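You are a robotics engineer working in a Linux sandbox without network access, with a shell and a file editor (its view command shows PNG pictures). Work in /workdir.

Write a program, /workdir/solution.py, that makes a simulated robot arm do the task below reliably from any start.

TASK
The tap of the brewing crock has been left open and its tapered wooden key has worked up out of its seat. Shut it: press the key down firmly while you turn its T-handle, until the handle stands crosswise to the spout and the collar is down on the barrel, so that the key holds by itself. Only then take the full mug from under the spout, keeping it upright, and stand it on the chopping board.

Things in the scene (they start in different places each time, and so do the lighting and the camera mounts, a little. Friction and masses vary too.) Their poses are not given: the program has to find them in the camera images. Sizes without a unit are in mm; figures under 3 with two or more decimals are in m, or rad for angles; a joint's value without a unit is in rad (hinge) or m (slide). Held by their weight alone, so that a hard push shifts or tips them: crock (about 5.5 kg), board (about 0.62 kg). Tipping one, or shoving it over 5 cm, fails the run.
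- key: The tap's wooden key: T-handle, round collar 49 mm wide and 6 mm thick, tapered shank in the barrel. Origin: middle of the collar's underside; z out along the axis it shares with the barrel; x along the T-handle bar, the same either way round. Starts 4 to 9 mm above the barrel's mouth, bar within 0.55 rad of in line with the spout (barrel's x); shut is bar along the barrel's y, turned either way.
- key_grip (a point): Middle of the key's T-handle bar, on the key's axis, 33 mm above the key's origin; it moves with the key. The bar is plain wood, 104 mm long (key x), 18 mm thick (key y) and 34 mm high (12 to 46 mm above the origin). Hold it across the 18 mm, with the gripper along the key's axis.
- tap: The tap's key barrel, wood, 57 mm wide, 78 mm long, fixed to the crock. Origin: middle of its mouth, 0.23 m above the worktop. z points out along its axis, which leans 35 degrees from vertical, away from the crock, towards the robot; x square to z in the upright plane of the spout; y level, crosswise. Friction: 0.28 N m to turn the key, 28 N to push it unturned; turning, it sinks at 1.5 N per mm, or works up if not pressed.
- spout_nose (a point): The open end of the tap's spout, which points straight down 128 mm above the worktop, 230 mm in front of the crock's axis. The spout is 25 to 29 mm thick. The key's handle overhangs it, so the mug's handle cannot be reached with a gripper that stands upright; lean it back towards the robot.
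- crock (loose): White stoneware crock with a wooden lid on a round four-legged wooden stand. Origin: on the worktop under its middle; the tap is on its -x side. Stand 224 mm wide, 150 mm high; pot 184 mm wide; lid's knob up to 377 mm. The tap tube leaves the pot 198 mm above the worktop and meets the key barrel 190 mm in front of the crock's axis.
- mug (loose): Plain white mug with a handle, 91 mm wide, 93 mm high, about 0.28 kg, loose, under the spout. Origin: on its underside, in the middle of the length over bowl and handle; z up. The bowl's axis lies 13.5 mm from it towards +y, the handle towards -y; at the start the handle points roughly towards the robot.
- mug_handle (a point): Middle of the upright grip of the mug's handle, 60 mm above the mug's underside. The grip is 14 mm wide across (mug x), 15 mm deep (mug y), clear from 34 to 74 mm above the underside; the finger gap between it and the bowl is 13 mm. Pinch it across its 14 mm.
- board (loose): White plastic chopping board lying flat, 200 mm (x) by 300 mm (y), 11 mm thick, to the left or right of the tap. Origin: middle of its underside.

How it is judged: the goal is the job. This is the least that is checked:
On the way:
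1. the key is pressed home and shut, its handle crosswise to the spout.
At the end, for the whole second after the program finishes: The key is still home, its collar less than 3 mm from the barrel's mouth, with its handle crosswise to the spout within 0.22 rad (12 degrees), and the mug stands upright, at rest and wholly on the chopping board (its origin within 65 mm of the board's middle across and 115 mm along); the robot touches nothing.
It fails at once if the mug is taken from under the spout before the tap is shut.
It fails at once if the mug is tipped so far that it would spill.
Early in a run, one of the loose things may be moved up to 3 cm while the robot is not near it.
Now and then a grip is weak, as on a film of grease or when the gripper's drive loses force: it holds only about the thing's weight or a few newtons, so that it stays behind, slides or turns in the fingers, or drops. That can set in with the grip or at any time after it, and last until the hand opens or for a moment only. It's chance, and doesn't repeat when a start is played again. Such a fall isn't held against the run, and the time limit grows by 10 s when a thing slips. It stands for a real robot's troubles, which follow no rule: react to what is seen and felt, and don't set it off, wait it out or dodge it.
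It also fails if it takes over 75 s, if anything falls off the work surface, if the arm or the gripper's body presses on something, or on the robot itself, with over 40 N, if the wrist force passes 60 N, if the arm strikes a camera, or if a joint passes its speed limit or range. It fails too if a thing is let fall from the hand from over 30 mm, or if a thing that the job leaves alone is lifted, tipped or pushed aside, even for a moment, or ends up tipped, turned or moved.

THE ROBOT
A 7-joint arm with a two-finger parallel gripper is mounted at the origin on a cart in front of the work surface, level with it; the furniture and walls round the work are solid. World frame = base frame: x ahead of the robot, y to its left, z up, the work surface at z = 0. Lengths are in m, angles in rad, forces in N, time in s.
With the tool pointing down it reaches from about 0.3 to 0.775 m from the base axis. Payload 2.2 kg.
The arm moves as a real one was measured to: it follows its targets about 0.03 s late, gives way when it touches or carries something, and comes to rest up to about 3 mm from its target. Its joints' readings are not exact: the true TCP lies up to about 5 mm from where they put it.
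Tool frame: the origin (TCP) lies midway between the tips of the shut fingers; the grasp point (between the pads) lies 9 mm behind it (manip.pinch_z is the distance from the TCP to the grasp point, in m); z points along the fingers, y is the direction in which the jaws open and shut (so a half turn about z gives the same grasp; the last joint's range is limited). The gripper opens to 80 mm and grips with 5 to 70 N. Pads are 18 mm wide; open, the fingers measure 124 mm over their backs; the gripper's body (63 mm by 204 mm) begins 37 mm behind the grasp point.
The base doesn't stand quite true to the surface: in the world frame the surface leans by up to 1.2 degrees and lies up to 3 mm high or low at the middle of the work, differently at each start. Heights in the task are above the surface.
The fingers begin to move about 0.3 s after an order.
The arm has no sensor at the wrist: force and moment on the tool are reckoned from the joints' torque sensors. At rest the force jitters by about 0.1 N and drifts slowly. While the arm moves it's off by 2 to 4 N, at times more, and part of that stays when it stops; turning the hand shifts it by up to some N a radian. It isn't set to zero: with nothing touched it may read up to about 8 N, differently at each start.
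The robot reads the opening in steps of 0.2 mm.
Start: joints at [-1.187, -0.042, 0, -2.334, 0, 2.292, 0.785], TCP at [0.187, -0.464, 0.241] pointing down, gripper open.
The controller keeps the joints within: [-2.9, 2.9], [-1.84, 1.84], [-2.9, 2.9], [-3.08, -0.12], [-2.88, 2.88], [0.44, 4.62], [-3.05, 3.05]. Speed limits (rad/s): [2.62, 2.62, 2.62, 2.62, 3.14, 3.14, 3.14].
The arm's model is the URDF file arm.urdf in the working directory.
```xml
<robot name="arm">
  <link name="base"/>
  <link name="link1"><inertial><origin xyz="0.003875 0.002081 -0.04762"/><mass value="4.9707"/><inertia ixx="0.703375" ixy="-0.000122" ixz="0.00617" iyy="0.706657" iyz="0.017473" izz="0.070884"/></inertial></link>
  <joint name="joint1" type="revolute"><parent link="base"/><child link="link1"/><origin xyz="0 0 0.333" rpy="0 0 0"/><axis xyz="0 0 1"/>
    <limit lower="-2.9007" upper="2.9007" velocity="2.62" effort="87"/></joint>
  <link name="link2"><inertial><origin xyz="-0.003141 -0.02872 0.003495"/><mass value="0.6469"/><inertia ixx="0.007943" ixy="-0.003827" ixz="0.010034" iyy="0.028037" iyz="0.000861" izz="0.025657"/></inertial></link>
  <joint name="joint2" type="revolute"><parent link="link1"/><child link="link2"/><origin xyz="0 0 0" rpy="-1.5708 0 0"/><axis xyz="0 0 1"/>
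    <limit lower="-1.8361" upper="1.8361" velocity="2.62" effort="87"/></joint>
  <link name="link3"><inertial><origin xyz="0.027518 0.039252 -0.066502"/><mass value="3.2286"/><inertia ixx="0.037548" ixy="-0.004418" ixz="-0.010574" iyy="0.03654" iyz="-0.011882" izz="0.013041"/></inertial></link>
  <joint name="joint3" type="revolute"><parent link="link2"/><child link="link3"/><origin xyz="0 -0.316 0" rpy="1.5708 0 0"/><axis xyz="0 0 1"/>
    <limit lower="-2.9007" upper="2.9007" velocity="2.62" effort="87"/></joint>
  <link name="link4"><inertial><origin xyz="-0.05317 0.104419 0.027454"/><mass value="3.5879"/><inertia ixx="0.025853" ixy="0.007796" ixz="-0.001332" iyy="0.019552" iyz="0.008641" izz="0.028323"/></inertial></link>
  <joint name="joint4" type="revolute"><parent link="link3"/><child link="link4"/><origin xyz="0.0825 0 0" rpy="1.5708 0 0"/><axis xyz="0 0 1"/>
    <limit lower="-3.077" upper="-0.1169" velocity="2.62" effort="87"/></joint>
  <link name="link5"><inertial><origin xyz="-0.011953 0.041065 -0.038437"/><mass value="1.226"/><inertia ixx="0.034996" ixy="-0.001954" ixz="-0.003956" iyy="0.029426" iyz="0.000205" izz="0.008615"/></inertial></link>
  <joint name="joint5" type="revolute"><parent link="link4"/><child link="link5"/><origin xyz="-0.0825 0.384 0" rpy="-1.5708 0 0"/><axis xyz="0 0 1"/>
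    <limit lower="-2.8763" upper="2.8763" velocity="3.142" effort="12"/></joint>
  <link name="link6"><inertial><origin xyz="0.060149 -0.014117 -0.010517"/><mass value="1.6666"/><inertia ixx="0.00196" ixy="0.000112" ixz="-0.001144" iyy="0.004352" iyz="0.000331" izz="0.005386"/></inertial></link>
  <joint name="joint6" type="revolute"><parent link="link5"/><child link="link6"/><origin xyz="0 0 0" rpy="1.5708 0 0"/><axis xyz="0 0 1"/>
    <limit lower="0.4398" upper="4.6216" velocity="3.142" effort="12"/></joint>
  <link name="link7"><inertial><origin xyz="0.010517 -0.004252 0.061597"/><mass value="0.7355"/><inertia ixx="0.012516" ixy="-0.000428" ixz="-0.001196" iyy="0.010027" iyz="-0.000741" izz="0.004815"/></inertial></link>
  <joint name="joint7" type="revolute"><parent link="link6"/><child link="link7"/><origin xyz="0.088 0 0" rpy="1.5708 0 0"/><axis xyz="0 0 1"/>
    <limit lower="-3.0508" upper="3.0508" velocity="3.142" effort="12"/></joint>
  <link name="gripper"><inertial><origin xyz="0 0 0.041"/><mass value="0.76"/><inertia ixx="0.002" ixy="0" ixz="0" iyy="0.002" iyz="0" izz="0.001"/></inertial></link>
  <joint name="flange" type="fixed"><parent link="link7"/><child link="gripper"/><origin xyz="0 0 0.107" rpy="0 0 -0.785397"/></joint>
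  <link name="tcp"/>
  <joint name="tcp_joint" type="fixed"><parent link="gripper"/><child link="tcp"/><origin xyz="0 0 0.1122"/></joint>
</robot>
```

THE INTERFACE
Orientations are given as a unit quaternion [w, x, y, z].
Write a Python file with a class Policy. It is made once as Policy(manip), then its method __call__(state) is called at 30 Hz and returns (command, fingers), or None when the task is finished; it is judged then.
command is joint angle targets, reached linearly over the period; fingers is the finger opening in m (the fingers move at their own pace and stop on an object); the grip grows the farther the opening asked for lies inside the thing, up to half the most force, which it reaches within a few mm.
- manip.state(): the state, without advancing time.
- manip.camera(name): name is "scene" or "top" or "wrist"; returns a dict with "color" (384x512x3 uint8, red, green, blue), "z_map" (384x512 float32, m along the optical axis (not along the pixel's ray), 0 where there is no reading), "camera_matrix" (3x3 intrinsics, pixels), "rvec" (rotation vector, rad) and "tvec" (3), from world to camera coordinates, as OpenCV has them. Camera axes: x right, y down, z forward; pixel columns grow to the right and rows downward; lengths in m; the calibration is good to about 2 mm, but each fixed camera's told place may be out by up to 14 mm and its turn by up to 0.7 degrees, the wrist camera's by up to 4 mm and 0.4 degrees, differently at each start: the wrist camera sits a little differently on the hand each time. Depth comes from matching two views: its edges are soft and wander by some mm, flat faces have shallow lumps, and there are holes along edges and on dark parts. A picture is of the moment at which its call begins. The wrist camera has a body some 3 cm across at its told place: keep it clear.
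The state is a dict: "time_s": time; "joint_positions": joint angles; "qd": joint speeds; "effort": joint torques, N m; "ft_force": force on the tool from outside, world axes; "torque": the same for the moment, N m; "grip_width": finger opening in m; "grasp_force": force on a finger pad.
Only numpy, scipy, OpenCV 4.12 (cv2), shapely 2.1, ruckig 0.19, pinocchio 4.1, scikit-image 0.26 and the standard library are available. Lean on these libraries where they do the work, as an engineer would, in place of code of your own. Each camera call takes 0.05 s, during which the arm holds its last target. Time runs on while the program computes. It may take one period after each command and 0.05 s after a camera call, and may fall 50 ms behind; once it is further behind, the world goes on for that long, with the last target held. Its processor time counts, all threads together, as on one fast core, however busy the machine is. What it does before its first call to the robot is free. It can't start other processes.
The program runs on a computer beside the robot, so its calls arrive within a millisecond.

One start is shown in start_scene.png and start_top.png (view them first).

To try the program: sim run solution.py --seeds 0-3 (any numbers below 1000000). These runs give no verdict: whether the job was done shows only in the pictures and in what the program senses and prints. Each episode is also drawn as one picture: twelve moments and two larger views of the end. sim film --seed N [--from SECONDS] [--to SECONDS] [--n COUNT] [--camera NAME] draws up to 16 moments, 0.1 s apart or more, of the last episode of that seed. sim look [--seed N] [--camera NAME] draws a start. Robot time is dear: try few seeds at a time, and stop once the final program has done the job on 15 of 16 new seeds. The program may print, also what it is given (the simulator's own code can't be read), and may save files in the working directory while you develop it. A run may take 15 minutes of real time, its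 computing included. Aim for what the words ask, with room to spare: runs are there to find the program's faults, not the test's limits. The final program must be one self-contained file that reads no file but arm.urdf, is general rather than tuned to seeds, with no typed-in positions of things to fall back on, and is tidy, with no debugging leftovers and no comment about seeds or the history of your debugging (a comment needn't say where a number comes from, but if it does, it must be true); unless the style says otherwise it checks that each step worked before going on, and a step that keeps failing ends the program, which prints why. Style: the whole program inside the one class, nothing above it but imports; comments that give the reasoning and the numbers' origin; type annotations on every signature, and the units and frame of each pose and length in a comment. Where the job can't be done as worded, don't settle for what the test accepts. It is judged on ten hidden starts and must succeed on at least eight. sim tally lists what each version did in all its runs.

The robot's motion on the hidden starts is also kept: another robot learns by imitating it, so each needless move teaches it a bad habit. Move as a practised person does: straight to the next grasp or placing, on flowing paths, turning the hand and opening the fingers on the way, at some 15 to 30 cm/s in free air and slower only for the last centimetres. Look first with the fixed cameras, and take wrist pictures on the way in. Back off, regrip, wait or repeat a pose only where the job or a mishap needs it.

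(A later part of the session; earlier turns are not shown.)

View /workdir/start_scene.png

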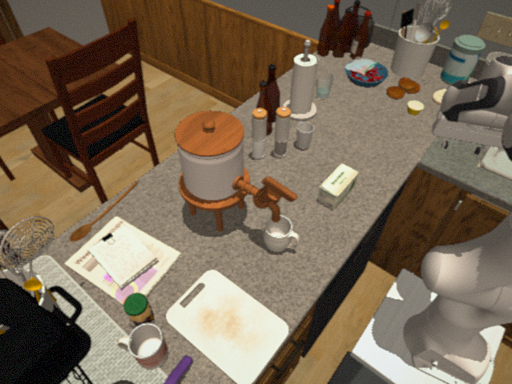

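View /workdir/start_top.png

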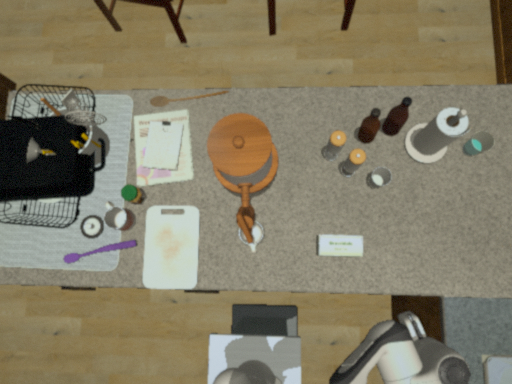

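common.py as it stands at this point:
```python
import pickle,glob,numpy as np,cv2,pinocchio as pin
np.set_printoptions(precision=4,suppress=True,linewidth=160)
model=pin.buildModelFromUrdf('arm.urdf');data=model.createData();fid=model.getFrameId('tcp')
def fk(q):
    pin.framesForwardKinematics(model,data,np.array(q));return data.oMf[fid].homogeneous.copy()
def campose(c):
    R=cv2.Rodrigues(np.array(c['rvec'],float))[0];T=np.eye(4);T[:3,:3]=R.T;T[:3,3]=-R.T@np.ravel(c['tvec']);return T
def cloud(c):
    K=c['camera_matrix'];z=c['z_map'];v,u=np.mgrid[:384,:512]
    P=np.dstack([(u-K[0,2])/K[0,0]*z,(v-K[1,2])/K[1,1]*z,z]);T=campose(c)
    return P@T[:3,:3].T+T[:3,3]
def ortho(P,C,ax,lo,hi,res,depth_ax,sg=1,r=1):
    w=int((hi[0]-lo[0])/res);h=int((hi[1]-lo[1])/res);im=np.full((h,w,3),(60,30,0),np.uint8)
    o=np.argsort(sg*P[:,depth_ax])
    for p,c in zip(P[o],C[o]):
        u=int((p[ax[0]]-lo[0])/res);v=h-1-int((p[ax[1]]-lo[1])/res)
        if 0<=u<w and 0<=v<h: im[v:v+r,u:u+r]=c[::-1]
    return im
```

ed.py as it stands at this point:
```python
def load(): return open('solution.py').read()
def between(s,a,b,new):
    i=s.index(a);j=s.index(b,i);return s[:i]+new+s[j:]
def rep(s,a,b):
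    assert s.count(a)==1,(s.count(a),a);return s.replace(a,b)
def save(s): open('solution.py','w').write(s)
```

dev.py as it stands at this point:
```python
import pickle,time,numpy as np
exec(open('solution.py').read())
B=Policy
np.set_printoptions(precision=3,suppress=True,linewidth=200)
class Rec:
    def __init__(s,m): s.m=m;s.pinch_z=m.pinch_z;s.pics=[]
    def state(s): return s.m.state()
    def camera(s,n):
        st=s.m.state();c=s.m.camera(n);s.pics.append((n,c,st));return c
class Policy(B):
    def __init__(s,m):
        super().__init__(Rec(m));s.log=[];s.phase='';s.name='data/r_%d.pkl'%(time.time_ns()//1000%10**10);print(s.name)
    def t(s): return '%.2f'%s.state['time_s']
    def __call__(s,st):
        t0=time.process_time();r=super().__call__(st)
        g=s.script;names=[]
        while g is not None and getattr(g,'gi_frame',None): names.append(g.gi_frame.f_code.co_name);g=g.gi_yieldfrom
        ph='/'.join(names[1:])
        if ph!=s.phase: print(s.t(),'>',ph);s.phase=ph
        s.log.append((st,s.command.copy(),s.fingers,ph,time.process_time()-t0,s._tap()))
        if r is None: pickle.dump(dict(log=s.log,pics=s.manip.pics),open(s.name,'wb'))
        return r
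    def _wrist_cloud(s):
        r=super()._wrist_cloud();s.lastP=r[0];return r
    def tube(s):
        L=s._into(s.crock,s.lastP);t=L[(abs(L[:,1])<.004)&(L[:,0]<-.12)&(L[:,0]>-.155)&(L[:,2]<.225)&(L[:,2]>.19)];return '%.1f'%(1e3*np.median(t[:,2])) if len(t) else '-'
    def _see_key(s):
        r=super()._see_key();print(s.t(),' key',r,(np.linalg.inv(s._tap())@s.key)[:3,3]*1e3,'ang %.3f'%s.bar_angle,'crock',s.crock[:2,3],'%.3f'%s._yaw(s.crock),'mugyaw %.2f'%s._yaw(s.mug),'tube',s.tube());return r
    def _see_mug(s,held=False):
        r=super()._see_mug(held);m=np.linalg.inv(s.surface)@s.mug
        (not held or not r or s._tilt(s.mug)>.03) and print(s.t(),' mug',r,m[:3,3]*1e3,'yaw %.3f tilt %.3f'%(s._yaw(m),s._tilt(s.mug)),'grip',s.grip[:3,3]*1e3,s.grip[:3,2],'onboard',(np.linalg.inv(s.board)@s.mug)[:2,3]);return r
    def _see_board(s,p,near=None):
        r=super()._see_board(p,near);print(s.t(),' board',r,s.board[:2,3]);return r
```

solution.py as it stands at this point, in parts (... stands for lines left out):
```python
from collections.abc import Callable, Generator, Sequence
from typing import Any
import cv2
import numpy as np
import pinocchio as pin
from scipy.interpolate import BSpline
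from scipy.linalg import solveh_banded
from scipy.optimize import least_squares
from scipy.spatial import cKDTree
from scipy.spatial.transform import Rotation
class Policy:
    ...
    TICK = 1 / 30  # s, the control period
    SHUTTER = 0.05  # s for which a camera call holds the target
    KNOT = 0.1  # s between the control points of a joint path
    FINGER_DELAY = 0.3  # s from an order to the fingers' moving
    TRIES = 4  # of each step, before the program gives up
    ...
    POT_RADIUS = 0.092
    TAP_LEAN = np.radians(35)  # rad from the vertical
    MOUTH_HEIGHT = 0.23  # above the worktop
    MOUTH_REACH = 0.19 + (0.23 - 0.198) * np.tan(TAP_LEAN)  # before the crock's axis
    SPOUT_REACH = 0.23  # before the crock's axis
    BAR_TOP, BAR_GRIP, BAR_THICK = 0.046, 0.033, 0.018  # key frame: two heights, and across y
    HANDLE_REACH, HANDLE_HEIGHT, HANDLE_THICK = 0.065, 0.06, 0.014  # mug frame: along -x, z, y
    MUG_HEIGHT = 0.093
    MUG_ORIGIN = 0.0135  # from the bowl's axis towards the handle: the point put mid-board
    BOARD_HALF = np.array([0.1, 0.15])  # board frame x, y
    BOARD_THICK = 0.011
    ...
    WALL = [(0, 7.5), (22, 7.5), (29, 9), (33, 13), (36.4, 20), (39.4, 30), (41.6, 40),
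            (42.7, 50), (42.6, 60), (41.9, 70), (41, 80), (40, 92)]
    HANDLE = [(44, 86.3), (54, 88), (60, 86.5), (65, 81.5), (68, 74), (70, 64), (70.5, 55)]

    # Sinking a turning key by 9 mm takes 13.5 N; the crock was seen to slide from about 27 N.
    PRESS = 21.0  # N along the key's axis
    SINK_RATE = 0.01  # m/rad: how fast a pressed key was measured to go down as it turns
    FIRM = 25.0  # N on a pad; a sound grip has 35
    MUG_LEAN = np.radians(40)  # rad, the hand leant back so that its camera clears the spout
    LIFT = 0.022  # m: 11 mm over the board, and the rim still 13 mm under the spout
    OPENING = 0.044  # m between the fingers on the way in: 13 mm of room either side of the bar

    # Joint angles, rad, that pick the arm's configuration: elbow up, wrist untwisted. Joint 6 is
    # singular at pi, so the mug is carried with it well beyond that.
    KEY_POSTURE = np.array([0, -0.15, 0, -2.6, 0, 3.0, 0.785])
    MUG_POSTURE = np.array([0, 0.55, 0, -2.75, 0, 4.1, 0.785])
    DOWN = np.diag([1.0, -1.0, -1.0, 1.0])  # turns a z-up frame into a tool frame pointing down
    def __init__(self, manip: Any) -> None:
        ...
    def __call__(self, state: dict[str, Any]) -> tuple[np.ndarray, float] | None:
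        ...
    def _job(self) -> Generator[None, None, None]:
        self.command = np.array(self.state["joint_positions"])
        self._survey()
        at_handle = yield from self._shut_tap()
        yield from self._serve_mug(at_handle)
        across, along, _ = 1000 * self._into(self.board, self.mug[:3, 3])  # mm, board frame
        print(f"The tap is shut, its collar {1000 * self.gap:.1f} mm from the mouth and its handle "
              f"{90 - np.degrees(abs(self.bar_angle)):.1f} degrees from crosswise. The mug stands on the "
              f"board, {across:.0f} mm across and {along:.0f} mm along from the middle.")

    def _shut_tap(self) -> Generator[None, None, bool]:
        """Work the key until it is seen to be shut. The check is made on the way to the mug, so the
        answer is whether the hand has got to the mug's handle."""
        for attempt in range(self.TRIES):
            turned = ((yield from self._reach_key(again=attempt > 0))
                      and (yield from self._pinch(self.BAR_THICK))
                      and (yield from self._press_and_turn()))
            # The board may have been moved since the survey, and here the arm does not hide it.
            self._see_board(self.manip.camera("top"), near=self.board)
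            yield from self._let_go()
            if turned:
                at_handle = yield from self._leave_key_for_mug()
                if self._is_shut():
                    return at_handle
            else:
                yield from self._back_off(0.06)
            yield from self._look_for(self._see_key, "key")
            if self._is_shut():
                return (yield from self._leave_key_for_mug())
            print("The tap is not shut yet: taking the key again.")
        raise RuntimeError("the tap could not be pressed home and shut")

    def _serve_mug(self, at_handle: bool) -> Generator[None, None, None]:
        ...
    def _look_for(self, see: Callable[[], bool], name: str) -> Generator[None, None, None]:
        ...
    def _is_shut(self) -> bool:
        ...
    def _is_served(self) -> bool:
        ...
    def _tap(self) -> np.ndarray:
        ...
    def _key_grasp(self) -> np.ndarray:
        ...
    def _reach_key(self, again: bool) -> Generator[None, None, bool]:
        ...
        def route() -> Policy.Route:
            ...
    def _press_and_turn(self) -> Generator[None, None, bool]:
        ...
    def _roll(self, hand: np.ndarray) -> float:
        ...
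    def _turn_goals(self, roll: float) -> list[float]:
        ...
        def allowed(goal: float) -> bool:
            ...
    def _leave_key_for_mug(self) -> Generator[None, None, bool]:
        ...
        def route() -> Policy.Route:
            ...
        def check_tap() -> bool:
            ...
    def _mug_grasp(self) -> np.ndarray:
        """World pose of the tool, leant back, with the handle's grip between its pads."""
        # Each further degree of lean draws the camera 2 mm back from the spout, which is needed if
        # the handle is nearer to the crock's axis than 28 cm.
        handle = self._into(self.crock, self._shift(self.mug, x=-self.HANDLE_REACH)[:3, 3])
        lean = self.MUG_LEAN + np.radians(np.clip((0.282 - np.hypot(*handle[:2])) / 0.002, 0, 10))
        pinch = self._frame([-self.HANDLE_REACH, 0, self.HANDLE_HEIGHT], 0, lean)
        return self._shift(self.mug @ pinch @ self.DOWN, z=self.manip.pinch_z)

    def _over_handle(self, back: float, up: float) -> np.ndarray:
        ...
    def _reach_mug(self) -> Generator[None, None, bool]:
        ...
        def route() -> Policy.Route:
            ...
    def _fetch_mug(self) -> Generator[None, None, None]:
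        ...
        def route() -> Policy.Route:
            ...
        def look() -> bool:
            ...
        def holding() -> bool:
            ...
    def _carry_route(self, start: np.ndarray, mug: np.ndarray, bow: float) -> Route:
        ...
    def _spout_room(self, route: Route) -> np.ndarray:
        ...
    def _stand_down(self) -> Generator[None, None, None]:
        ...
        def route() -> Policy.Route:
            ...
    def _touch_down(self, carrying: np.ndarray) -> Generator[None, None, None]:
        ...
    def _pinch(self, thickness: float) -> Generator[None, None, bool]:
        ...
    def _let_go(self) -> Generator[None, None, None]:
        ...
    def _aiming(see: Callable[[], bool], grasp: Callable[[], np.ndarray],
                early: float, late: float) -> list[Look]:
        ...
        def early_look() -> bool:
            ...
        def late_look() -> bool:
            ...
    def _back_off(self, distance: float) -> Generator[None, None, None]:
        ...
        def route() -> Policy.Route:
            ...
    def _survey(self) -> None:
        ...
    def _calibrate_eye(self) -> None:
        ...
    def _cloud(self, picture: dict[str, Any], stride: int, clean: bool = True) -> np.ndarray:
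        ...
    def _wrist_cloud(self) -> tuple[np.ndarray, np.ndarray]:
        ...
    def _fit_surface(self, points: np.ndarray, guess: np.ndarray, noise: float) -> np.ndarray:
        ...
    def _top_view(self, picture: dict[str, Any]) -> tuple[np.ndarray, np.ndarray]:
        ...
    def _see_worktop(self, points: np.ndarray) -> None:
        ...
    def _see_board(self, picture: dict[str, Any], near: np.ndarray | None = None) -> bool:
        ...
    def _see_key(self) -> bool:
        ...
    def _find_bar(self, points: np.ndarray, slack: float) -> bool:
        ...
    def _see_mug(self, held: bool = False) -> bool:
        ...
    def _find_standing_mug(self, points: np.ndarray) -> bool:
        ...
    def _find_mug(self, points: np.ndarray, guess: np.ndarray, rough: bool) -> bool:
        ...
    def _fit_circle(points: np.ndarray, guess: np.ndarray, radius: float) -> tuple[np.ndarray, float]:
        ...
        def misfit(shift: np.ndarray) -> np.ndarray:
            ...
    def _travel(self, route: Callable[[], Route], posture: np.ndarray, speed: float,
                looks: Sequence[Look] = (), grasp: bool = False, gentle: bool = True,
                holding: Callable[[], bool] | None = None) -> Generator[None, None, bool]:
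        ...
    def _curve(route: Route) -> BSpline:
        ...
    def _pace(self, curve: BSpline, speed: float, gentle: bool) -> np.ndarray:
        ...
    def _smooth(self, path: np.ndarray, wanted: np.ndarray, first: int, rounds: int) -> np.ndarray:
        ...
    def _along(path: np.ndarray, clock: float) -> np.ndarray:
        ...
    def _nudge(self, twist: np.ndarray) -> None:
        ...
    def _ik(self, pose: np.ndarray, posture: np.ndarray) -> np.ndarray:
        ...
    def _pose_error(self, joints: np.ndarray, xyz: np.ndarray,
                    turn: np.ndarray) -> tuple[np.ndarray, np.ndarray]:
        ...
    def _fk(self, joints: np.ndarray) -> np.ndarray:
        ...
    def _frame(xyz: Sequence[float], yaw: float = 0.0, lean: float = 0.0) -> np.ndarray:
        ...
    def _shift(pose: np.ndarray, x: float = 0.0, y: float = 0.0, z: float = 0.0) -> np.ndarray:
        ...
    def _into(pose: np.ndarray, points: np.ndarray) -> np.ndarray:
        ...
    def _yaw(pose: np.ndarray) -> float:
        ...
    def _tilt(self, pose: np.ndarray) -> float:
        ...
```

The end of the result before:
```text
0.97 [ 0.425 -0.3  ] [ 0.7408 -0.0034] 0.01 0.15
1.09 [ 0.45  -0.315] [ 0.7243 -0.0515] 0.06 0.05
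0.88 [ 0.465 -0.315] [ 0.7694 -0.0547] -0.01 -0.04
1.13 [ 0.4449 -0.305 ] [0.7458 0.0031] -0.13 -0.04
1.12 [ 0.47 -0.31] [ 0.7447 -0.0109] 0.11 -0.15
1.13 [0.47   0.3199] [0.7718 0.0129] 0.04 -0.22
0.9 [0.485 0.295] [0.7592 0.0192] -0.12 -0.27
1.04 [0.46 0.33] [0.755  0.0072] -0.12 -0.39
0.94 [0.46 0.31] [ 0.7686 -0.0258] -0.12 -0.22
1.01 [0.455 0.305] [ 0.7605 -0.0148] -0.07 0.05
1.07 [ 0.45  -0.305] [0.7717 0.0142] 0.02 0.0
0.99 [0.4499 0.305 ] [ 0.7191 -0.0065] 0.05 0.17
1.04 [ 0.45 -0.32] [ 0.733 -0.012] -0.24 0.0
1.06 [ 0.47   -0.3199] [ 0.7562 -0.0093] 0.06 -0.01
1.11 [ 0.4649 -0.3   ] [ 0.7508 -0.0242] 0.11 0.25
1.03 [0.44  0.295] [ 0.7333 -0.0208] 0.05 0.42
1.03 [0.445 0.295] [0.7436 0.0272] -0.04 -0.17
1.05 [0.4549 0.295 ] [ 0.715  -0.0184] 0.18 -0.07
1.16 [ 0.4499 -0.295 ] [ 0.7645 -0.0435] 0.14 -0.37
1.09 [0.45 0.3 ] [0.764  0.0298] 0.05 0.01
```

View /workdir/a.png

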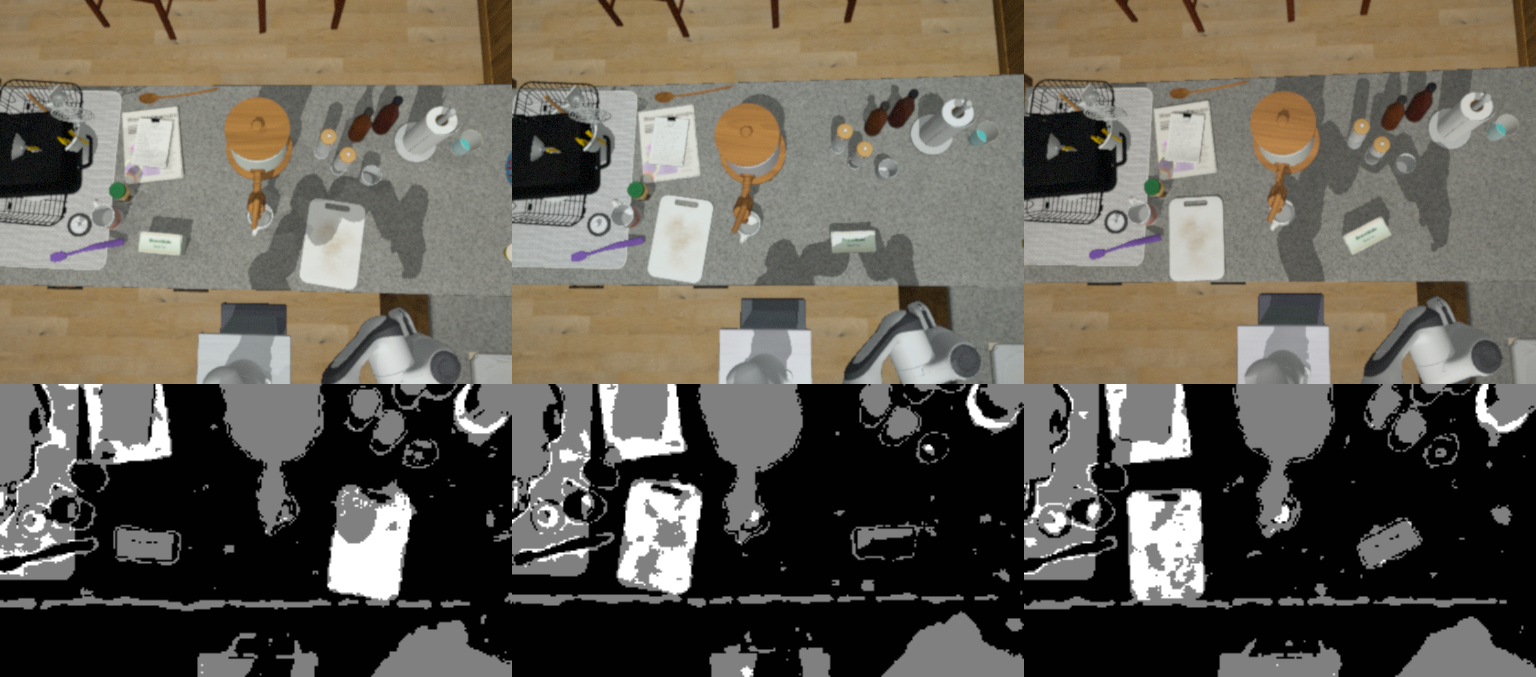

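```bash
cd /workdir; python - <<'E'
import ast
t=ast.parse(open('solution.py').read())
print({type(n).__name__ for n in t.body})
print([f.name for f in ast.walk(t) if isinstance(f,ast.FunctionDef) and (f.returns is None or any(a.annotation is None for a in f.args.args if a.arg!='self'))],[n for n in ast.walk(t) if isinstance(n,ast.Lambda)])
E
grep -n -i "seed\|debug\|environ" solution.py; sim tally solution.py | tail -8; mkdir -p scratch; mv $(ls *.py | grep -v solution.py) *.txt a.png b.png m_*.png data old scratch/; rm -rf __pycache__; ls
```

```text
{'Import', 'ClassDef', 'ImportFrom'}
[] []
version 7, f3.py: 1 runs, on seeds 14; peak wrist force 27 N, highest fall 0 mm, largest shift of a thing to be left alone 17 mm
version 8, f4.py: 1 runs, on seeds 15; peak wrist force 30 N, highest fall 1 mm, largest shift of a thing to be left alone 7 mm
version 9, f1.py: 1 runs, on seeds 12; peak wrist force 29 N, highest fall 0 mm, largest shift of a thing to be left alone 7 mm
version 10, f2.py: 1 runs, on seeds 12; peak wrist force 29 N, highest fall 0 mm, largest shift of a thing to be left alone 7 mm
version 11, f3.py: 1 runs, on seeds 12; peak wrist force 28 N, highest fall 0 mm, largest shift of a thing to be left alone 7 mm
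version 12, f4.py: 1 runs, on seeds 12; peak wrist force 31 N, highest fall 0 mm, largest shift of a thing to be left alone 7 mm
version 13, dev.py: 3 runs, on seeds 9,13,15; peak wrist force 30 N, highest fall 0 mm, largest shift of a thing to be left alone 17 mm
version 14, solution.py as it stands: 16 runs, on seeds 100-115; peak wrist force 36 N, highest fall 0 mm, largest shift of a thing to be left alone 17 mm
arm.urdf
pics
scratch
solution.py
start_scene.png
start_top.png
```

```bash
cd /workdir; sim tally; sim tally solution.py | head -30
```

```text
versions 1-2: 32 runs
version 3, dev.py: 2 runs, on seeds 0-1; peak wrist force 34 N, highest fall 0 mm, largest shift of a thing to be left alone 7 mm
version 4, dev.py: 12 runs, on seeds 2-11; peak wrist force 36 N, highest fall 0 mm, largest shift of a thing to be left alone 17 mm
version 5, f1.py: 1 runs, on seeds 12; peak wrist force 29 N, highest fall 0 mm, largest shift of a thing to be left alone 7 mm
version 6, f2.py: 1 runs, on seeds 13; peak wrist force 30 N, highest fall 0 mm, largest shift of a thing to be left alone 7 mm
version 7, f3.py: 1 runs, on seeds 14; peak wrist force 27 N, highest fall 0 mm, largest shift of a thing to be left alone 17 mm
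version 8, f4.py: 1 runs, on seeds 15; peak wrist force 30 N, highest fall 1 mm, largest shift of a thing to be left alone 7 mm
version 9, f1.py: 1 runs, on seeds 12; peak wrist force 29 N, highest fall 0 mm, largest shift of a thing to be left alone 7 mm
version 10, f2.py: 1 runs, on seeds 12; peak wrist force 29 N, highest fall 0 mm, largest shift of a thing to be left alone 7 mm
version 11, f3.py: 1 runs, on seeds 12; peak wrist force 28 N, highest fall 0 mm, largest shift of a thing to be left alone 7 mm
version 12, f4.py: 1 runs, on seeds 12; peak wrist force 31 N, highest fall 0 mm, largest shift of a thing to be left alone 7 mm
version 13, dev.py: 3 runs, on seeds 9,13,15; peak wrist force 30 N, highest fall 0 mm, largest shift of a thing to be left alone 17 mm
version 14, solution.py as it stands: 16 runs, on seeds 100-115; peak wrist force 36 N, highest fall 0 mm, largest shift of a thing to be left alone 17 mm
versions 1-2: 32 runs
version 3, dev.py: 2 runs, on seeds 0-1; peak wrist force 34 N, highest fall 0 mm, largest shift of a thing to be left alone 7 mm
version 4, dev.py: 12 runs, on seeds 2-11; peak wrist force 36 N, highest fall 0 mm, largest shift of a thing to be left alone 17 mm
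version 5, f1.py: 1 runs, on seeds 12; peak wrist force 29 N, highest fall 0 mm, largest shift of a thing to be left alone 7 mm
version 6, f2.py: 1 runs, on seeds 13; peak wrist force 30 N, highest fall 0 mm, largest shift of a thing to be left alone 7 mm
version 7, f3.py: 1 runs, on seeds 14; peak wrist force 27 N, highest fall 0 mm, largest shift of a thing to be left alone 17 mm
version 8, f4.py: 1 runs, on seeds 15; peak wrist force 30 N, highest fall 1 mm, largest shift of a thing to be left alone 7 mm
version 9, f1.py: 1 runs, on seeds 12; peak wrist force 29 N, highest fall 0 mm, largest shift of a thing to be left alone 7 mm
version 10, f2.py: 1 runs, on seeds 12; peak wrist force 29 N, highest fall 0 mm, largest shift of a thing to be left alone 7 mm
version 11, f3.py: 1 runs, on seeds 12; peak wrist force 28 N, highest fall 0 mm, largest shift of a thing to be left alone 7 mm
version 12, f4.py: 1 runs, on seeds 12; peak wrist force 31 N, highest fall 0 mm, largest shift of a thing to be left alone 7 mm
version 13, dev.py: 3 runs, on seeds 9,13,15; peak wrist force 30 N, highest fall 0 mm, largest shift of a thing to be left alone 17 mm
version 14, solution.py as it stands: 16 runs, on seeds 100-115; peak wrist force 36 N, highest fall 0 mm, largest shift of a thing to be left alone 17 mm
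```

```bash
cd /workdir; cat > scratch/idle.py <<'E'
import pickle
class Policy:
    def __init__(s,m): s.m=m;s.q=None;s.p=[]
    def __call__(s,st):
        if s.q is None: s.q=st['joint_positions'].copy();s.p.append(s.m.camera('top'))
        if st['time_s']>13.5:
            s.p.append(s.m.camera('top'));pickle.dump(s.p,open('scratch/idle.pkl','wb'));return None
        return s.q,.08
E
sim run scratch/idle.py --seeds 14 | head -3; sim tally | tail -1
python - <<'E'
import pickle,cv2,numpy as np
I=[c['color'] for c in pickle.load(open('scratch/idle.pkl','rb'))]
R=[c['color'] for n,c,s in pickle.load(open('scratch/data/r_5255821828.pkl','rb'))['pics'] if n=='top']
rows=[]
for a,b in(I,R):
    d=cv2.GaussianBlur(cv2.absdiff(a,b),(3,3),0);rows.append(np.hstack([b[50:320,:,::-1],cv2.convertScaleAbs(d,alpha=5)[50:320]]))
cv2.imwrite('scratch/a.png',cv2.resize(np.vstack(rows),None,fx=1.7,fy=1.7))
E
```

View /workdir/scratch/a.png

```text
seed 14: ran (14.87 s)
  peaks (forces smoothed over 0.04 s; joint_speed as a share of its limit): {'wrist_N': 0.13, 'joint_speed': 0.0}
seed 14 drawn, picture: /workdir/pics/film_74_14.png
version 15, scratch/idle.py: 1 runs, on seeds 14; peak wrist force 0 N, highest fall 0 mm, largest shift of a thing to be left alone 17 mm
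```

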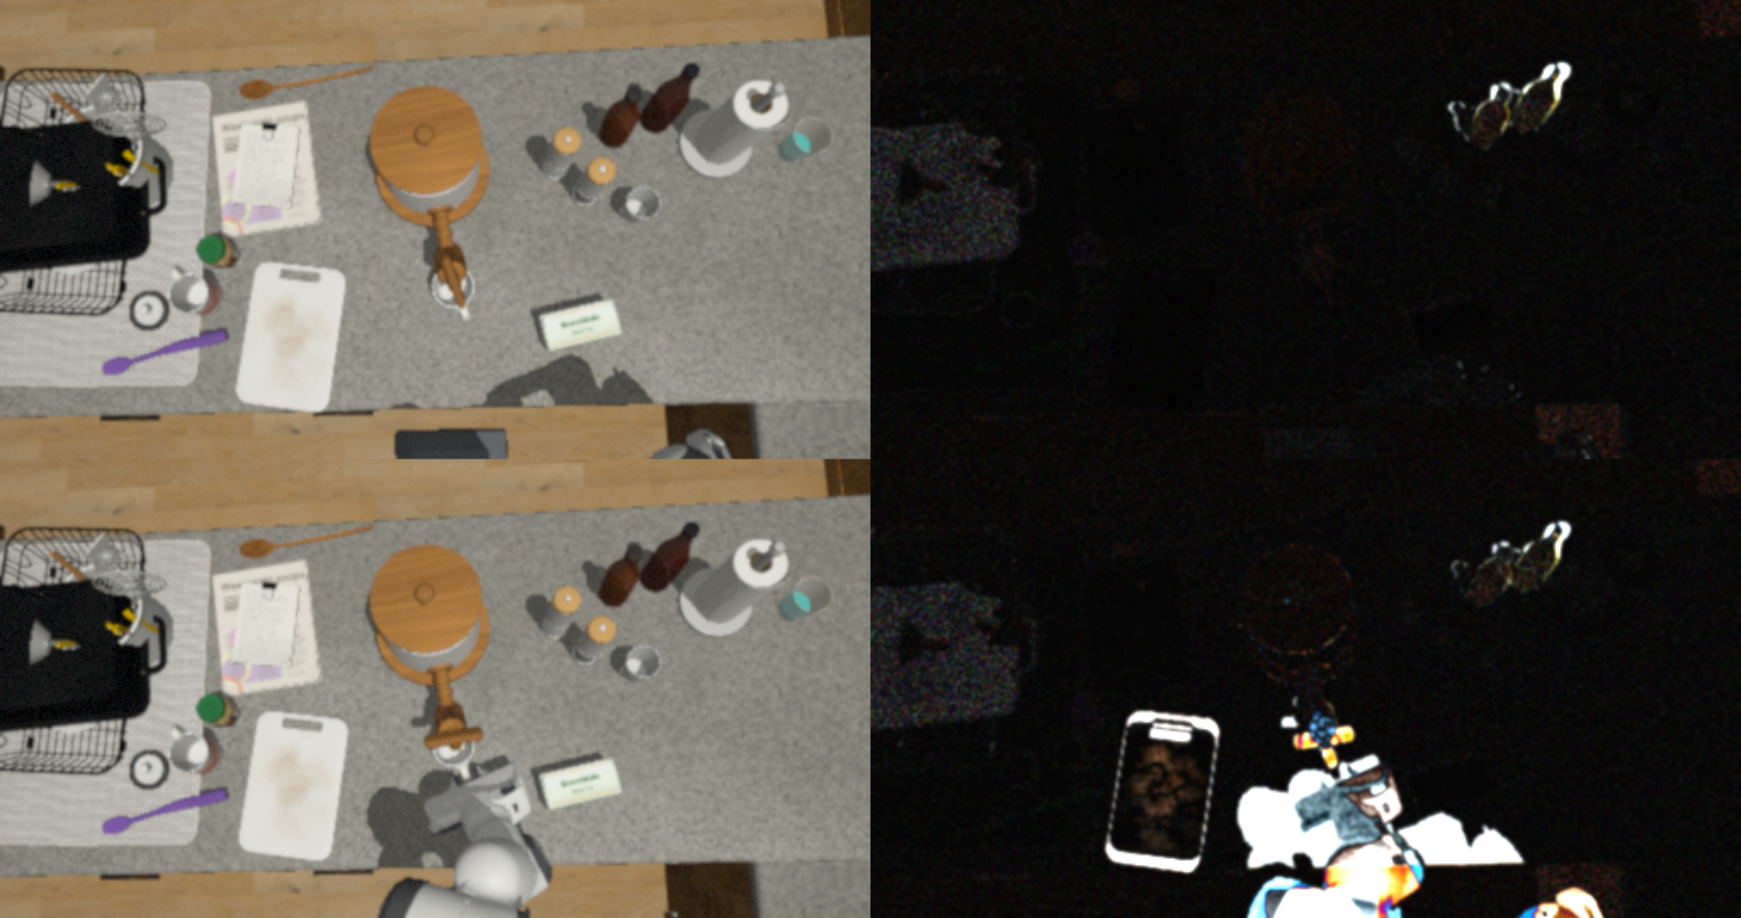

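```bash
cd /workdir; cat > scratch/box.py <<'E'
import sys;sys.path[:0]=['.','scratch']
from common import *
from solution import Policy
from scipy.spatial import cKDTree
class M:
    pinch_z=.0088
    def camera(s,n): return s.p[n]
def box(lo,hi,n): return np.stack(np.meshgrid(*[np.linspace(a,b,n) for a,b in zip(lo,hi)]),-1).reshape(-1,3)
body=box([-.0315,-.102,-.112],[.0315,.102,-.046],9);seen=set()
for f in sorted(glob.glob('scratch/data/r_*')):
    d=pickle.load(open(f,'rb'));m=M();p=Policy(m);m.p={n:c for n,c,s in d['pics'][:2]};p.state=d['pics'][0][2];p._survey()
    k=tuple(p.crock[:2,3].round(2))
    if k in seen: continue
    seen.add(k);W,S=p._top_view(m.p['top']);P=p._into(S,W);sd=-np.sign(p.board[1,3]);B=P[(P[:,0]<.56)&(P[:,1]*sd>.16)&(P[:,1]*sd<.4)&(P[:,2]>.03)&(P[:,2]<.12)]
    t=cKDTree(B[:,:2]);best=9;low=9
    for l in d['log'][150::3]:
        T=fk(l[0]['joint_positions']);X=body@T[:3,:3].T+T[:3,3];X=X[X[:,2]<.11]
        if len(X): best=min(best,t.query(X[:,:2])[0].min());low=min(low,X[:,2].min())
    print('box top %.3f nearest |y| %.3f plan clearance %.3f hand lowest %.3f'%(np.percentile(B[:,2],80),np.percentile(abs(B[:,1]),1),best,low))
E
python scratch/box.py; rm -rf __pycache__
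```

```text
box top 0.075 nearest |y| 0.233 plan clearance 0.095 hand lowest 0.068
box top 0.078 nearest |y| 0.201 plan clearance 0.086 hand lowest 0.069
box top 0.074 nearest |y| 0.231 plan clearance 0.017 hand lowest 0.065
box top 0.076 nearest |y| 0.209 plan clearance 0.125 hand lowest 0.058
box top 0.076 nearest |y| 0.217 plan clearance 0.201 hand lowest 0.070
box top 0.077 nearest |y| 0.232 plan clearance 0.040 hand lowest 0.065
box top 0.077 nearest |y| 0.228 plan clearance 0.180 hand lowest 0.065
box top 0.077 nearest |y| 0.219 plan clearance 0.095 hand lowest 0.067
box top 0.075 nearest |y| 0.230 plan clearance 0.209 hand lowest 0.068
box top 0.076 nearest |y| 0.217 plan clearance 0.095 hand lowest 0.069
box top 0.077 nearest |y| 0.236 plan clearance 0.244 hand lowest 0.061
box top 0.076 nearest |y| 0.226 plan clearance 0.247 hand lowest 0.063
box top 0.075 nearest |y| 0.218 plan clearance 0.236 hand lowest 0.068
box top 0.079 nearest |y| 0.216 plan clearance 0.210 hand lowest 0.063
```

```bash
cd /workdir; PYTHONPATH=scratch python - <<'E'
from ed import *
s=load()
s=rep(s,"    MUG_LEAN = np.radians(40)  # rad, the hand leant back so that its camera clears the spout\n",
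"""    # The handle is pinched near the top of its clear part, with the hand leant back no more than its
    # camera needs to clear the spout. That keeps the wide body about 8 cm over the worktop's clutter.
    PINCH_HEIGHT = 0.066  # m, mug frame
    MUG_LEAN = np.radians(36)  # rad from the vertical
""".replace("about 8 cm over the worktop's clutter","8 cm up, above low things nearby"))
s=between(s,"        # Each further degree of lean","        return self._shift(self.mug @ pinch",'''        # Each further degree of lean draws the camera 2 mm back from the spout, which makes up for a
        # mug that stands deeper under it.
        handle = self._into(self.crock, self._shift(self.mug, x=-self.HANDLE_REACH)[:3, 3])  # crock frame
        deeper = self.HANDLE_REACH - np.hypot(handle[0] + self.SPOUT_REACH, handle[1])  # m
        lean = self.MUG_LEAN + np.radians(np.clip(deeper / 0.002, 0, 14))
        pinch = self._frame([-self.HANDLE_REACH, 0, self.PINCH_HEIGHT], 0, lean)
''')
save(s)
E
awk 'length>110' solution.py; PYTHONPATH=.:scratch OMP_NUM_THREADS=1 python scratch/kin.py 3 250 | grep -v "The tap is" | head -12 | cut -c1-170
mkdir -p data; sim run scratch/dev.py --seeds 5,14 | grep -v "> _" | cut -c1-150
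```

```text
seed 5: ran (15.23 s, 0.07 s of it while the program computed)
  peaks (forces smoothed over 0.04 s; joint_speed as a share of its limit): {'wrist_N': 29.03, 'joint_speed': 0.54}
  printed:
    data/r_5890764880.pkl
    0.00  board True [ 0.455 -0.29 ]
    2.73  key True [ 2.035 -0.     7.835] ang -0.009 crock [0.766 0.033] -0.087 mugyaw -0.09 tube 210.4
    3.05  key True [2.715 0.006 7.903] ang -0.013 crock [0.767 0.033] -0.089 mugyaw -0.09 tube 209.8
    6.00  board True [ 0.425 -0.275]
    7.35  key True [1.457 0.024 1.39 ] ang 1.556 crock [0.768 0.034] -0.096 mugyaw -0.55 tube 209.6
    8.33  mug True [527.425  51.54    0.235] yaw -0.537 tilt 0.000 grip [0. 0. 0.] [0. 0. 1.] onboard [ 0.336 -0.068]
    8.65  mug True [527.65   52.167  -0.534] yaw -0.542 tilt 0.000 grip [0. 0. 0.] [0. 0. 1.] onboard [ 0.336 -0.068]
    9.57  board True [ 0.425 -0.275]
    9.82  mug True [527.68   51.468  -0.677] yaw -0.543 tilt 0.000 grip [0. 0. 0.] [0. 0. 1.] onboard [ 0.335 -0.068]
    13.88  mug True [ 437.47  -282.87    10.666] yaw -0.561 tilt 0.000 grip [-60.281   0.326  59.064] [ 0.604  0.003 -0.797] onboard [-0.006 -0.013]
    The tap is shut, its collar -0.2 mm from the mouth and its handle 0.8 degrees from crosswise. The mug stands on the board, -6 mm across and -13 mm
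    13.88 > 
seed 14: ran (15.24 s, 0.07 s of it while the program computed)
  peaks (forces smoothed over 0.04 s; joint_speed as a share of its limit): {'wrist_N': 26.88, 'joint_speed': 0.64}
  printed:
    data/r_5890593546.pkl
    0.00  board True [0.455 0.31 ]
    2.58  key True [ 2.357 -0.009  9.134] ang 0.132 crock [ 0.769 -0.007] 0.166 mugyaw 0.17 tube 210.6
    2.86  key True [2.833 0.    9.267] ang 0.136 crock [ 0.769 -0.006] 0.166 mugyaw 0.17 tube 210.6
    5.67  board True [0.475 0.305]
    7.22  key True [1.611 0.012 2.773] ang 1.548 crock [ 0.769 -0.007] 0.163 mugyaw 0.37 tube 210.5
    8.31  mug True [542.184 -44.638   0.565] yaw 0.380 tilt 0.000 grip [0. 0. 0.] [0. 0. 1.] onboard [-0.337 -0.115]
    8.62  mug True [543.031 -44.569   0.183] yaw 0.380 tilt 0.000 grip [0. 0. 0.] [0. 0. 1.] onboard [-0.337 -0.116]
    9.57  board True [0.475 0.305]
    9.82  mug True [543.378 -44.473   0.411] yaw 0.381 tilt 0.000 grip [0. 0. 0.] [0. 0. 1.] onboard [-0.337 -0.116]
    13.89  mug True [486.034 310.354  10.844] yaw 0.515 tilt 0.000 grip [-60.241   0.388  59.711] [ 0.612 -0.002 -0.791] onboard [ 0.007 -0.01 ]
    The tap is shut, its collar 0.0 mm from the mouth and its handle 1.3 degrees from crosswise. The mug stands on the board, 7 mm across and -10 mm a
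    13.89 > 
seed 5 drawn, picture: /workdir/pics/film_76_5.png
seed 14 drawn, picture: /workdir/pics/film_76_14.png
2 run
Traceback (most recent call last):
  File "/workdir/scratch/kin.py", line 2, in <module>
    from common import *
  File "/workdir/scratch/common.py", line 1, in <module>
    import pickle,glob,numpy as np,cv2,pinocchio as pin
ModuleNotFoundError: No module named 'cv2'
```

```bash
cd /workdir; PYTHONPATH=.:scratch:$PYTHONPATH OMP_NUM_THREADS=1 python scratch/kin.py 3 250 | grep -v "The tap is" | cut -c1-200
```

```text
t vmax lim body fing cam wz wr perr oerr tilt turn travel
[  9.67   0.45   0.07  20.13  11.46  15.9  133.9  205.04   0.     0.     0.05   1.02  12.12   0.  ]
[ 10.4    0.6    0.15  24.2   11.56  24.09 184.41 243.46   0.01   0.01   0.08   1.36  15.91   0.  ]
[ 11.97   0.61   0.37  24.24  11.73  34.58 196.75 313.51   0.01   0.01   0.17   2.1   23.12   0.07]
[[-34. -32. -32.  96. 101. 107. 296. 302. 386.]
 [-10.  -6.  -2.  46.  56.  64. 252. 270. 338.]
 [ 18.  23.  28.   3.  16.  34. 161. 212. 250.]
 [ 50.  54.  64.   0.   5.  19.  36.  97. 142.]
 [ 24.  48.  85.   0.   1.  12.   0.  38.  80.]
 [  8.  35.  86.   0.   0.   5.   0.   9.  37.]]
```

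```bash
cd /workdir; sim run solution.py --seeds 300-315 | grep -v "printed\|drawn" | sed 's/(forces.*limit)//'; sim tally | tail -1; python - <<'E'
import cv2,glob,numpy as np
ims=[]
for s in range(300,316):
    im=cv2.imread(sorted(glob.glob(f'pics/film_*_{s}.png'))[-1])
    ims.append(np.hstack([cv2.resize(im[675:,:600],(240,180),interpolation=cv2.INTER_AREA),cv2.resize(im[780:1030,720:1100],(274,180),interpolation=cv2.INTER_AREA)]))
cv2.imwrite('scratch/a.png',np.vstack([np.hstack(ims[i:i+3]+[ims[0]*0]*(3-len(ims[i:i+3]))) for i in range(0,16,3)]))
E
rm -rf data __pycache__
```

View /workdir/scratch/a.png

```text
seed 300: ran (19.64 s, 0.09 s of it while the program computed)
  peaks : {'wrist_N': 28.4, 'joint_speed': 0.44}
    The mug slipped: standing it down.
    The mug is not on the board yet: taking it again.
    The mug slipped: standing it down.
    The tap is shut, its collar -0.0 mm from the mouth and its handle 0.8 degrees from crosswise. The mug stands on the board, 20 mm across and -12 mm along from the middle.
seed 301: ran (14.25 s, 0.07 s of it while the program computed)
  peaks : {'wrist_N': 30.96, 'joint_speed': 0.58}
    The tap is shut, its collar -0.3 mm from the mouth and its handle 0.2 degrees from crosswise. The mug stands on the board, -7 mm across and -12 mm along from the middle.
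seed 302: ran (14.55 s, 0.08 s of it while the program computed)
  peaks : {'wrist_N': 35.25, 'joint_speed': 0.67}
    The tap is shut, its collar -0.5 mm from the mouth and its handle 0.8 degrees from crosswise. The mug stands on the board, 3 mm across and -13 mm along from the middle.
seed 303: ran (14.51 s, 0.07 s of it while the program computed)
  peaks : {'wrist_N': 26.93, 'joint_speed': 0.67}
    The tap is shut, its collar 0.2 mm from the mouth and its handle 0.7 degrees from crosswise. The mug stands on the board, 7 mm across and -11 mm along from the middle.
seed 304: ran (14.62 s, 0.07 s of it while the program computed)
  peaks : {'wrist_N': 34.39, 'joint_speed': 0.48}
    The tap is shut, its collar 0.2 mm from the mouth and its handle 0.9 degrees from crosswise. The mug stands on the board, 4 mm across and -12 mm along from the middle.
seed 305: ran (15.12 s, 0.07 s of it while the program computed)
  peaks : {'wrist_N': 32.53, 'joint_speed': 0.68}
    The mug slipped: standing it down.
    The tap is shut, its collar 0.2 mm from the mouth and its handle 0.6 degrees from crosswise. The mug stands on the board, 20 mm across and -5 mm along from the middle.
seed 306: ran (14.6 s, 0.07 s of it while the program computed)
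  peaks : {'wrist_N': 30.63, 'joint_speed': 0.57}
    The tap is shut, its collar -0.2 mm from the mouth and its handle 0.2 degrees from crosswise. The mug stands on the board, 0 mm across and -14 mm along from the middle.
seed 307: ran (15.37 s, 0.07 s of it while the program computed)
  peaks : {'wrist_N': 23.62, 'joint_speed': 0.64}
    The tap is shut, its collar -0.1 mm from the mouth and its handle 1.3 degrees from crosswise. The mug stands on the board, 4 mm across and -13 mm along from the middle.
seed 308: ran (14.61 s, 0.07 s of it while the program computed)
  peaks : {'wrist_N': 34.46, 'joint_speed': 0.66}
    The tap is shut, its collar 0.0 mm from the mouth and its handle 1.0 degrees from crosswise. The mug stands on the board, -3 mm across and -13 mm along from the middle.
seed 309: ran (14.08 s, 0.08 s of it while the program computed)
  peaks : {'wrist_N': 34.51, 'joint_speed': 0.49}
    The tap is shut, its collar -0.1 mm from the mouth and its handle 0.5 degrees from crosswise. The mug stands on the board, -7 mm across and -11 mm along from the middle.
seed 310: ran (14.24 s, 0.09 s of it while the program computed)
  peaks : {'wrist_N': 26.54, 'joint_speed': 0.63}
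    The tap is shut, its collar 0.0 mm from the mouth and its handle 0.6 degrees from crosswise. The mug stands on the board, 5 mm across and -12 mm along from the middle.
seed 311: ran (14.44 s, 0.07 s of it while the program computed)
  peaks : {'wrist_N': 25.64, 'joint_speed': 0.68}
    The tap is shut, its collar 0.1 mm from the mouth and its handle 1.3 degrees from crosswise. The mug stands on the board, 2 mm across and -13 mm along from the middle.
seed 312: ran (18.86 s, 0.07 s of it while the program computed)
  peaks : {'wrist_N': 30.67, 'joint_speed': 0.57}
    The mug slipped: standing it down.
    The mug is not on the board yet: taking it again.
    The tap is shut, its collar -0.2 mm from the mouth and its handle 0.4 degrees from crosswise. The mug stands on the board, 6 mm across and -11 mm along from the middle.
seed 313: ran (14.65 s, 0.08 s of it while the program computed)
  peaks : {'wrist_N': 32.14, 'joint_speed': 0.53}
    The tap is shut, its collar -0.0 mm from the mouth and its handle 0.5 degrees from crosswise. The mug stands on the board, -3 mm across and -13 mm along from the middle.
seed 314: ran (14.64 s, 0.07 s of it while the program computed)
  peaks : {'wrist_N': 31.89, 'joint_speed': 0.67}
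    The tap is shut, its collar 0.1 mm from the mouth and its handle 1.0 degrees from crosswise. The mug stands on the board, -6 mm across and -12 mm along from the middle.
seed 315: ran (14.64 s, 0.07 s of it while the program computed)
  peaks : {'wrist_N': 32.15, 'joint_speed': 0.67}
    The tap is shut, its collar -0.1 mm from the mouth and its handle 0.3 degrees from crosswise. The mug stands on the board, -5 mm across and -12 mm along from the middle.
16 run
version 16, solution.py as it stands: 16 runs, on seeds 300-315; peak wrist force 35 N, highest fall 0 mm, largest shift of a thing to be left alone 17 mm
```

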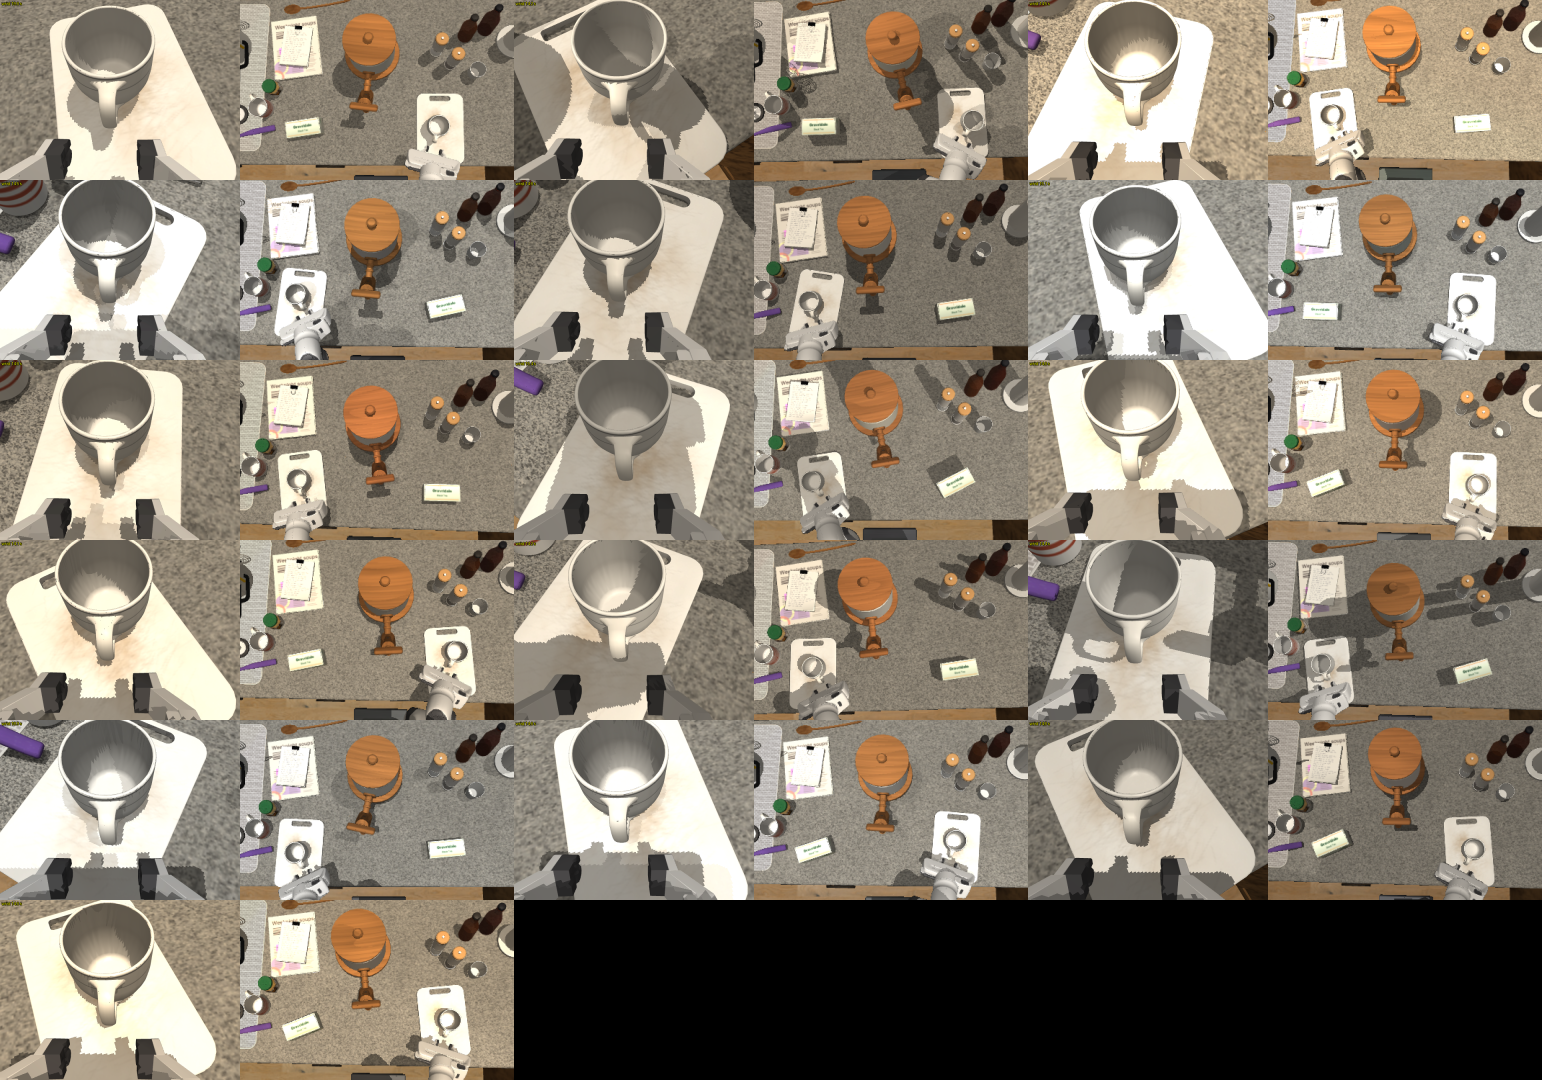

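```bash
cd /workdir; mkdir -p data; sed 's/s._tilt(s.mug)>.03/True/' scratch/dev.py > scratch/dev2.py; sim run scratch/dev2.py --seeds 300,305,312 | grep "seed.*ran\|slip\| mug \|data/" | cut -c1-150; mv data/* scratch/data/; rm -rf data __pycache__
```

```text
seed 300: ran (15.12 s, 0.08 s of it while the program computed)
    data/r_6087103207.pkl
    8.35  mug True [533.734  40.866   0.401] yaw 0.084 tilt 0.000 grip [0. 0. 0.] [0. 0. 1.] onboard [ 0.321 -0.079]
    8.63  mug True [534.249  40.878   0.419] yaw 0.089 tilt 0.000 grip [0. 0. 0.] [0. 0. 1.] onboard [ 0.321 -0.079]
    9.83  mug True [534.634  41.486   0.36 ] yaw 0.103 tilt 0.000 grip [0. 0. 0.] [0. 0. 1.] onboard [ 0.321 -0.08 ]
    10.18  mug True [535.113  39.393   5.805] yaw 0.094 tilt 0.004 grip [-60.253   0.13   59.44 ] [ 0.607 -0.004 -0.794] onboard [ 0.319 -0.08 ]
    10.60  mug True [521.26  -23.538  18.513] yaw 0.003 tilt 0.014 grip [-60.243   0.045  59.555] [ 0.612 -0.004 -0.791] onboard [ 0.256 -0.066]
    10.92  mug True [507.715 -88.47   18.839] yaw -0.086 tilt 0.013 grip [-60.304   0.082  59.409] [ 0.614 -0.005 -0.79 ] onboard [ 0.191 -0.053]
    11.23  mug True [ 493.688 -153.54    20.542] yaw -0.173 tilt 0.004 grip [-60.265   0.334  59.637] [ 0.611 -0.008 -0.791] onboard [ 0.126 -0.039]
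    11.62  mug True [ 476.941 -231.646   20.71 ] yaw -0.281 tilt 0.003 grip [-60.245   0.514  59.692] [ 0.612 -0.009 -0.791] onboard [ 0.048 -0.022]
    13.77  mug True [ 467.069 -284.641   10.913] yaw -0.354 tilt 0.000 grip [-60.245   0.514  59.692] [ 0.612 -0.009 -0.791] onboard [-0.005 -0.012]
    The tap is shut, its collar -0.2 mm from the mouth and its handle 0.5 degrees from crosswise. The mug stands on the board, -5 mm across and -12 mm
seed 305: ran (14.8 s, 0.07 s of it while the program computed)
    data/r_6087382441.pkl
    8.00  mug True [523.116  18.81   -0.05 ] yaw 0.038 tilt 0.000 grip [0. 0. 0.] [0. 0. 1.] onboard [ 0.335 -0.031]
    8.32  mug True [523.73   19.153   0.413] yaw 0.050 tilt 0.000 grip [0. 0. 0.] [0. 0. 1.] onboard [ 0.336 -0.032]
    9.48  mug True [524.038  19.191   0.021] yaw 0.054 tilt 0.000 grip [0. 0. 0.] [0. 0. 1.] onboard [ 0.336 -0.032]
    9.83  mug True [523.958  17.039   4.987] yaw 0.044 tilt 0.013 grip [-60.225   0.017  59.491] [ 0.596  0.005 -0.803] onboard [ 0.334 -0.032]
    10.32  mug True [515.238 -56.896  19.719] yaw -0.049 tilt 0.013 grip [-60.239   0.285  59.635] [ 0.596  0.    -0.803] onboard [ 0.26  -0.026]
    10.63  mug True [ 509.78  -121.382   20.617] yaw -0.133 tilt 0.002 grip [-60.233   0.232  59.81 ] [ 0.595  0.001 -0.804] onboard [ 0.195 -0.023]
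    10.95  mug True [ 503.514 -185.735   20.829] yaw -0.227 tilt 0.005 grip [-60.163  -0.09   59.667] [ 0.597  0.004 -0.802] onboard [ 0.13  -0.019]
    11.37  mug True [ 495.455 -269.339   20.899] yaw -0.333 tilt 0.003 grip [-60.272  -0.025  59.823] [ 0.595  0.002 -0.804] onboard [ 0.047 -0.014]
    13.45  mug True [ 491.97  -319.668   10.7  ] yaw -0.387 tilt 0.000 grip [-60.272  -0.025  59.823] [ 0.595  0.002 -0.804] onboard [-0.004 -0.012]
    The tap is shut, its collar -0.1 mm from the mouth and its handle 0.6 degrees from crosswise. The mug stands on the board, -4 mm across and -12 mm
seed 312: ran (14.71 s, 0.07 s of it while the program computed)
    data/r_6087082523.pkl
    8.11  mug True [525.92   35.621  -0.436] yaw -0.094 tilt 0.000 grip [0. 0. 0.] [0. 0. 1.] onboard [-0.272 -0.12 ]
    8.43  mug True [526.596  36.09    0.801] yaw -0.092 tilt 0.000 grip [0. 0. 0.] [0. 0. 1.] onboard [-0.271 -0.121]
    9.59  mug True [526.796  36.      0.194] yaw -0.094 tilt 0.000 grip [0. 0. 0.] [0. 0. 1.] onboard [-0.272 -0.116]
    9.94  mug True [525.695  36.237   3.352] yaw -0.090 tilt 0.021 grip [-60.074   0.51   59.895] [ 0.601  0.004 -0.799] onboard [-0.271 -0.115]
    10.19  mug True [517.86   61.451  18.931] yaw -0.054 tilt 0.027 grip [-60.284  -0.005  59.614] [ 0.603  0.006 -0.798] onboard [-0.247 -0.105]
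    10.51  mug True [499.669 123.81   19.018] yaw 0.064 tilt 0.014 grip [-60.076   0.129  59.792] [ 0.603  0.007 -0.798] onboard [-0.186 -0.083]
    10.82  mug True [480.448 185.137  19.344] yaw 0.181 tilt 0.011 grip [-60.139   0.11   59.676] [ 0.605  0.008 -0.796] onboard [-0.126 -0.059]
    11.24  mug True [456.666 266.222  20.102] yaw 0.324 tilt 0.006 grip [-60.196   0.146  59.871] [ 0.602  0.005 -0.799] onboard [-0.047 -0.03 ]
    13.36  mug True [441.739 319.374  11.074] yaw 0.419 tilt 0.000 grip [-60.196   0.146  59.871] [ 0.602  0.005 -0.799] onboard [ 0.005 -0.011]
    The tap is shut, its collar -0.2 mm from the mouth and its handle 0.4 degrees from crosswise. The mug stands on the board, 5 mm across and -11 mm
```

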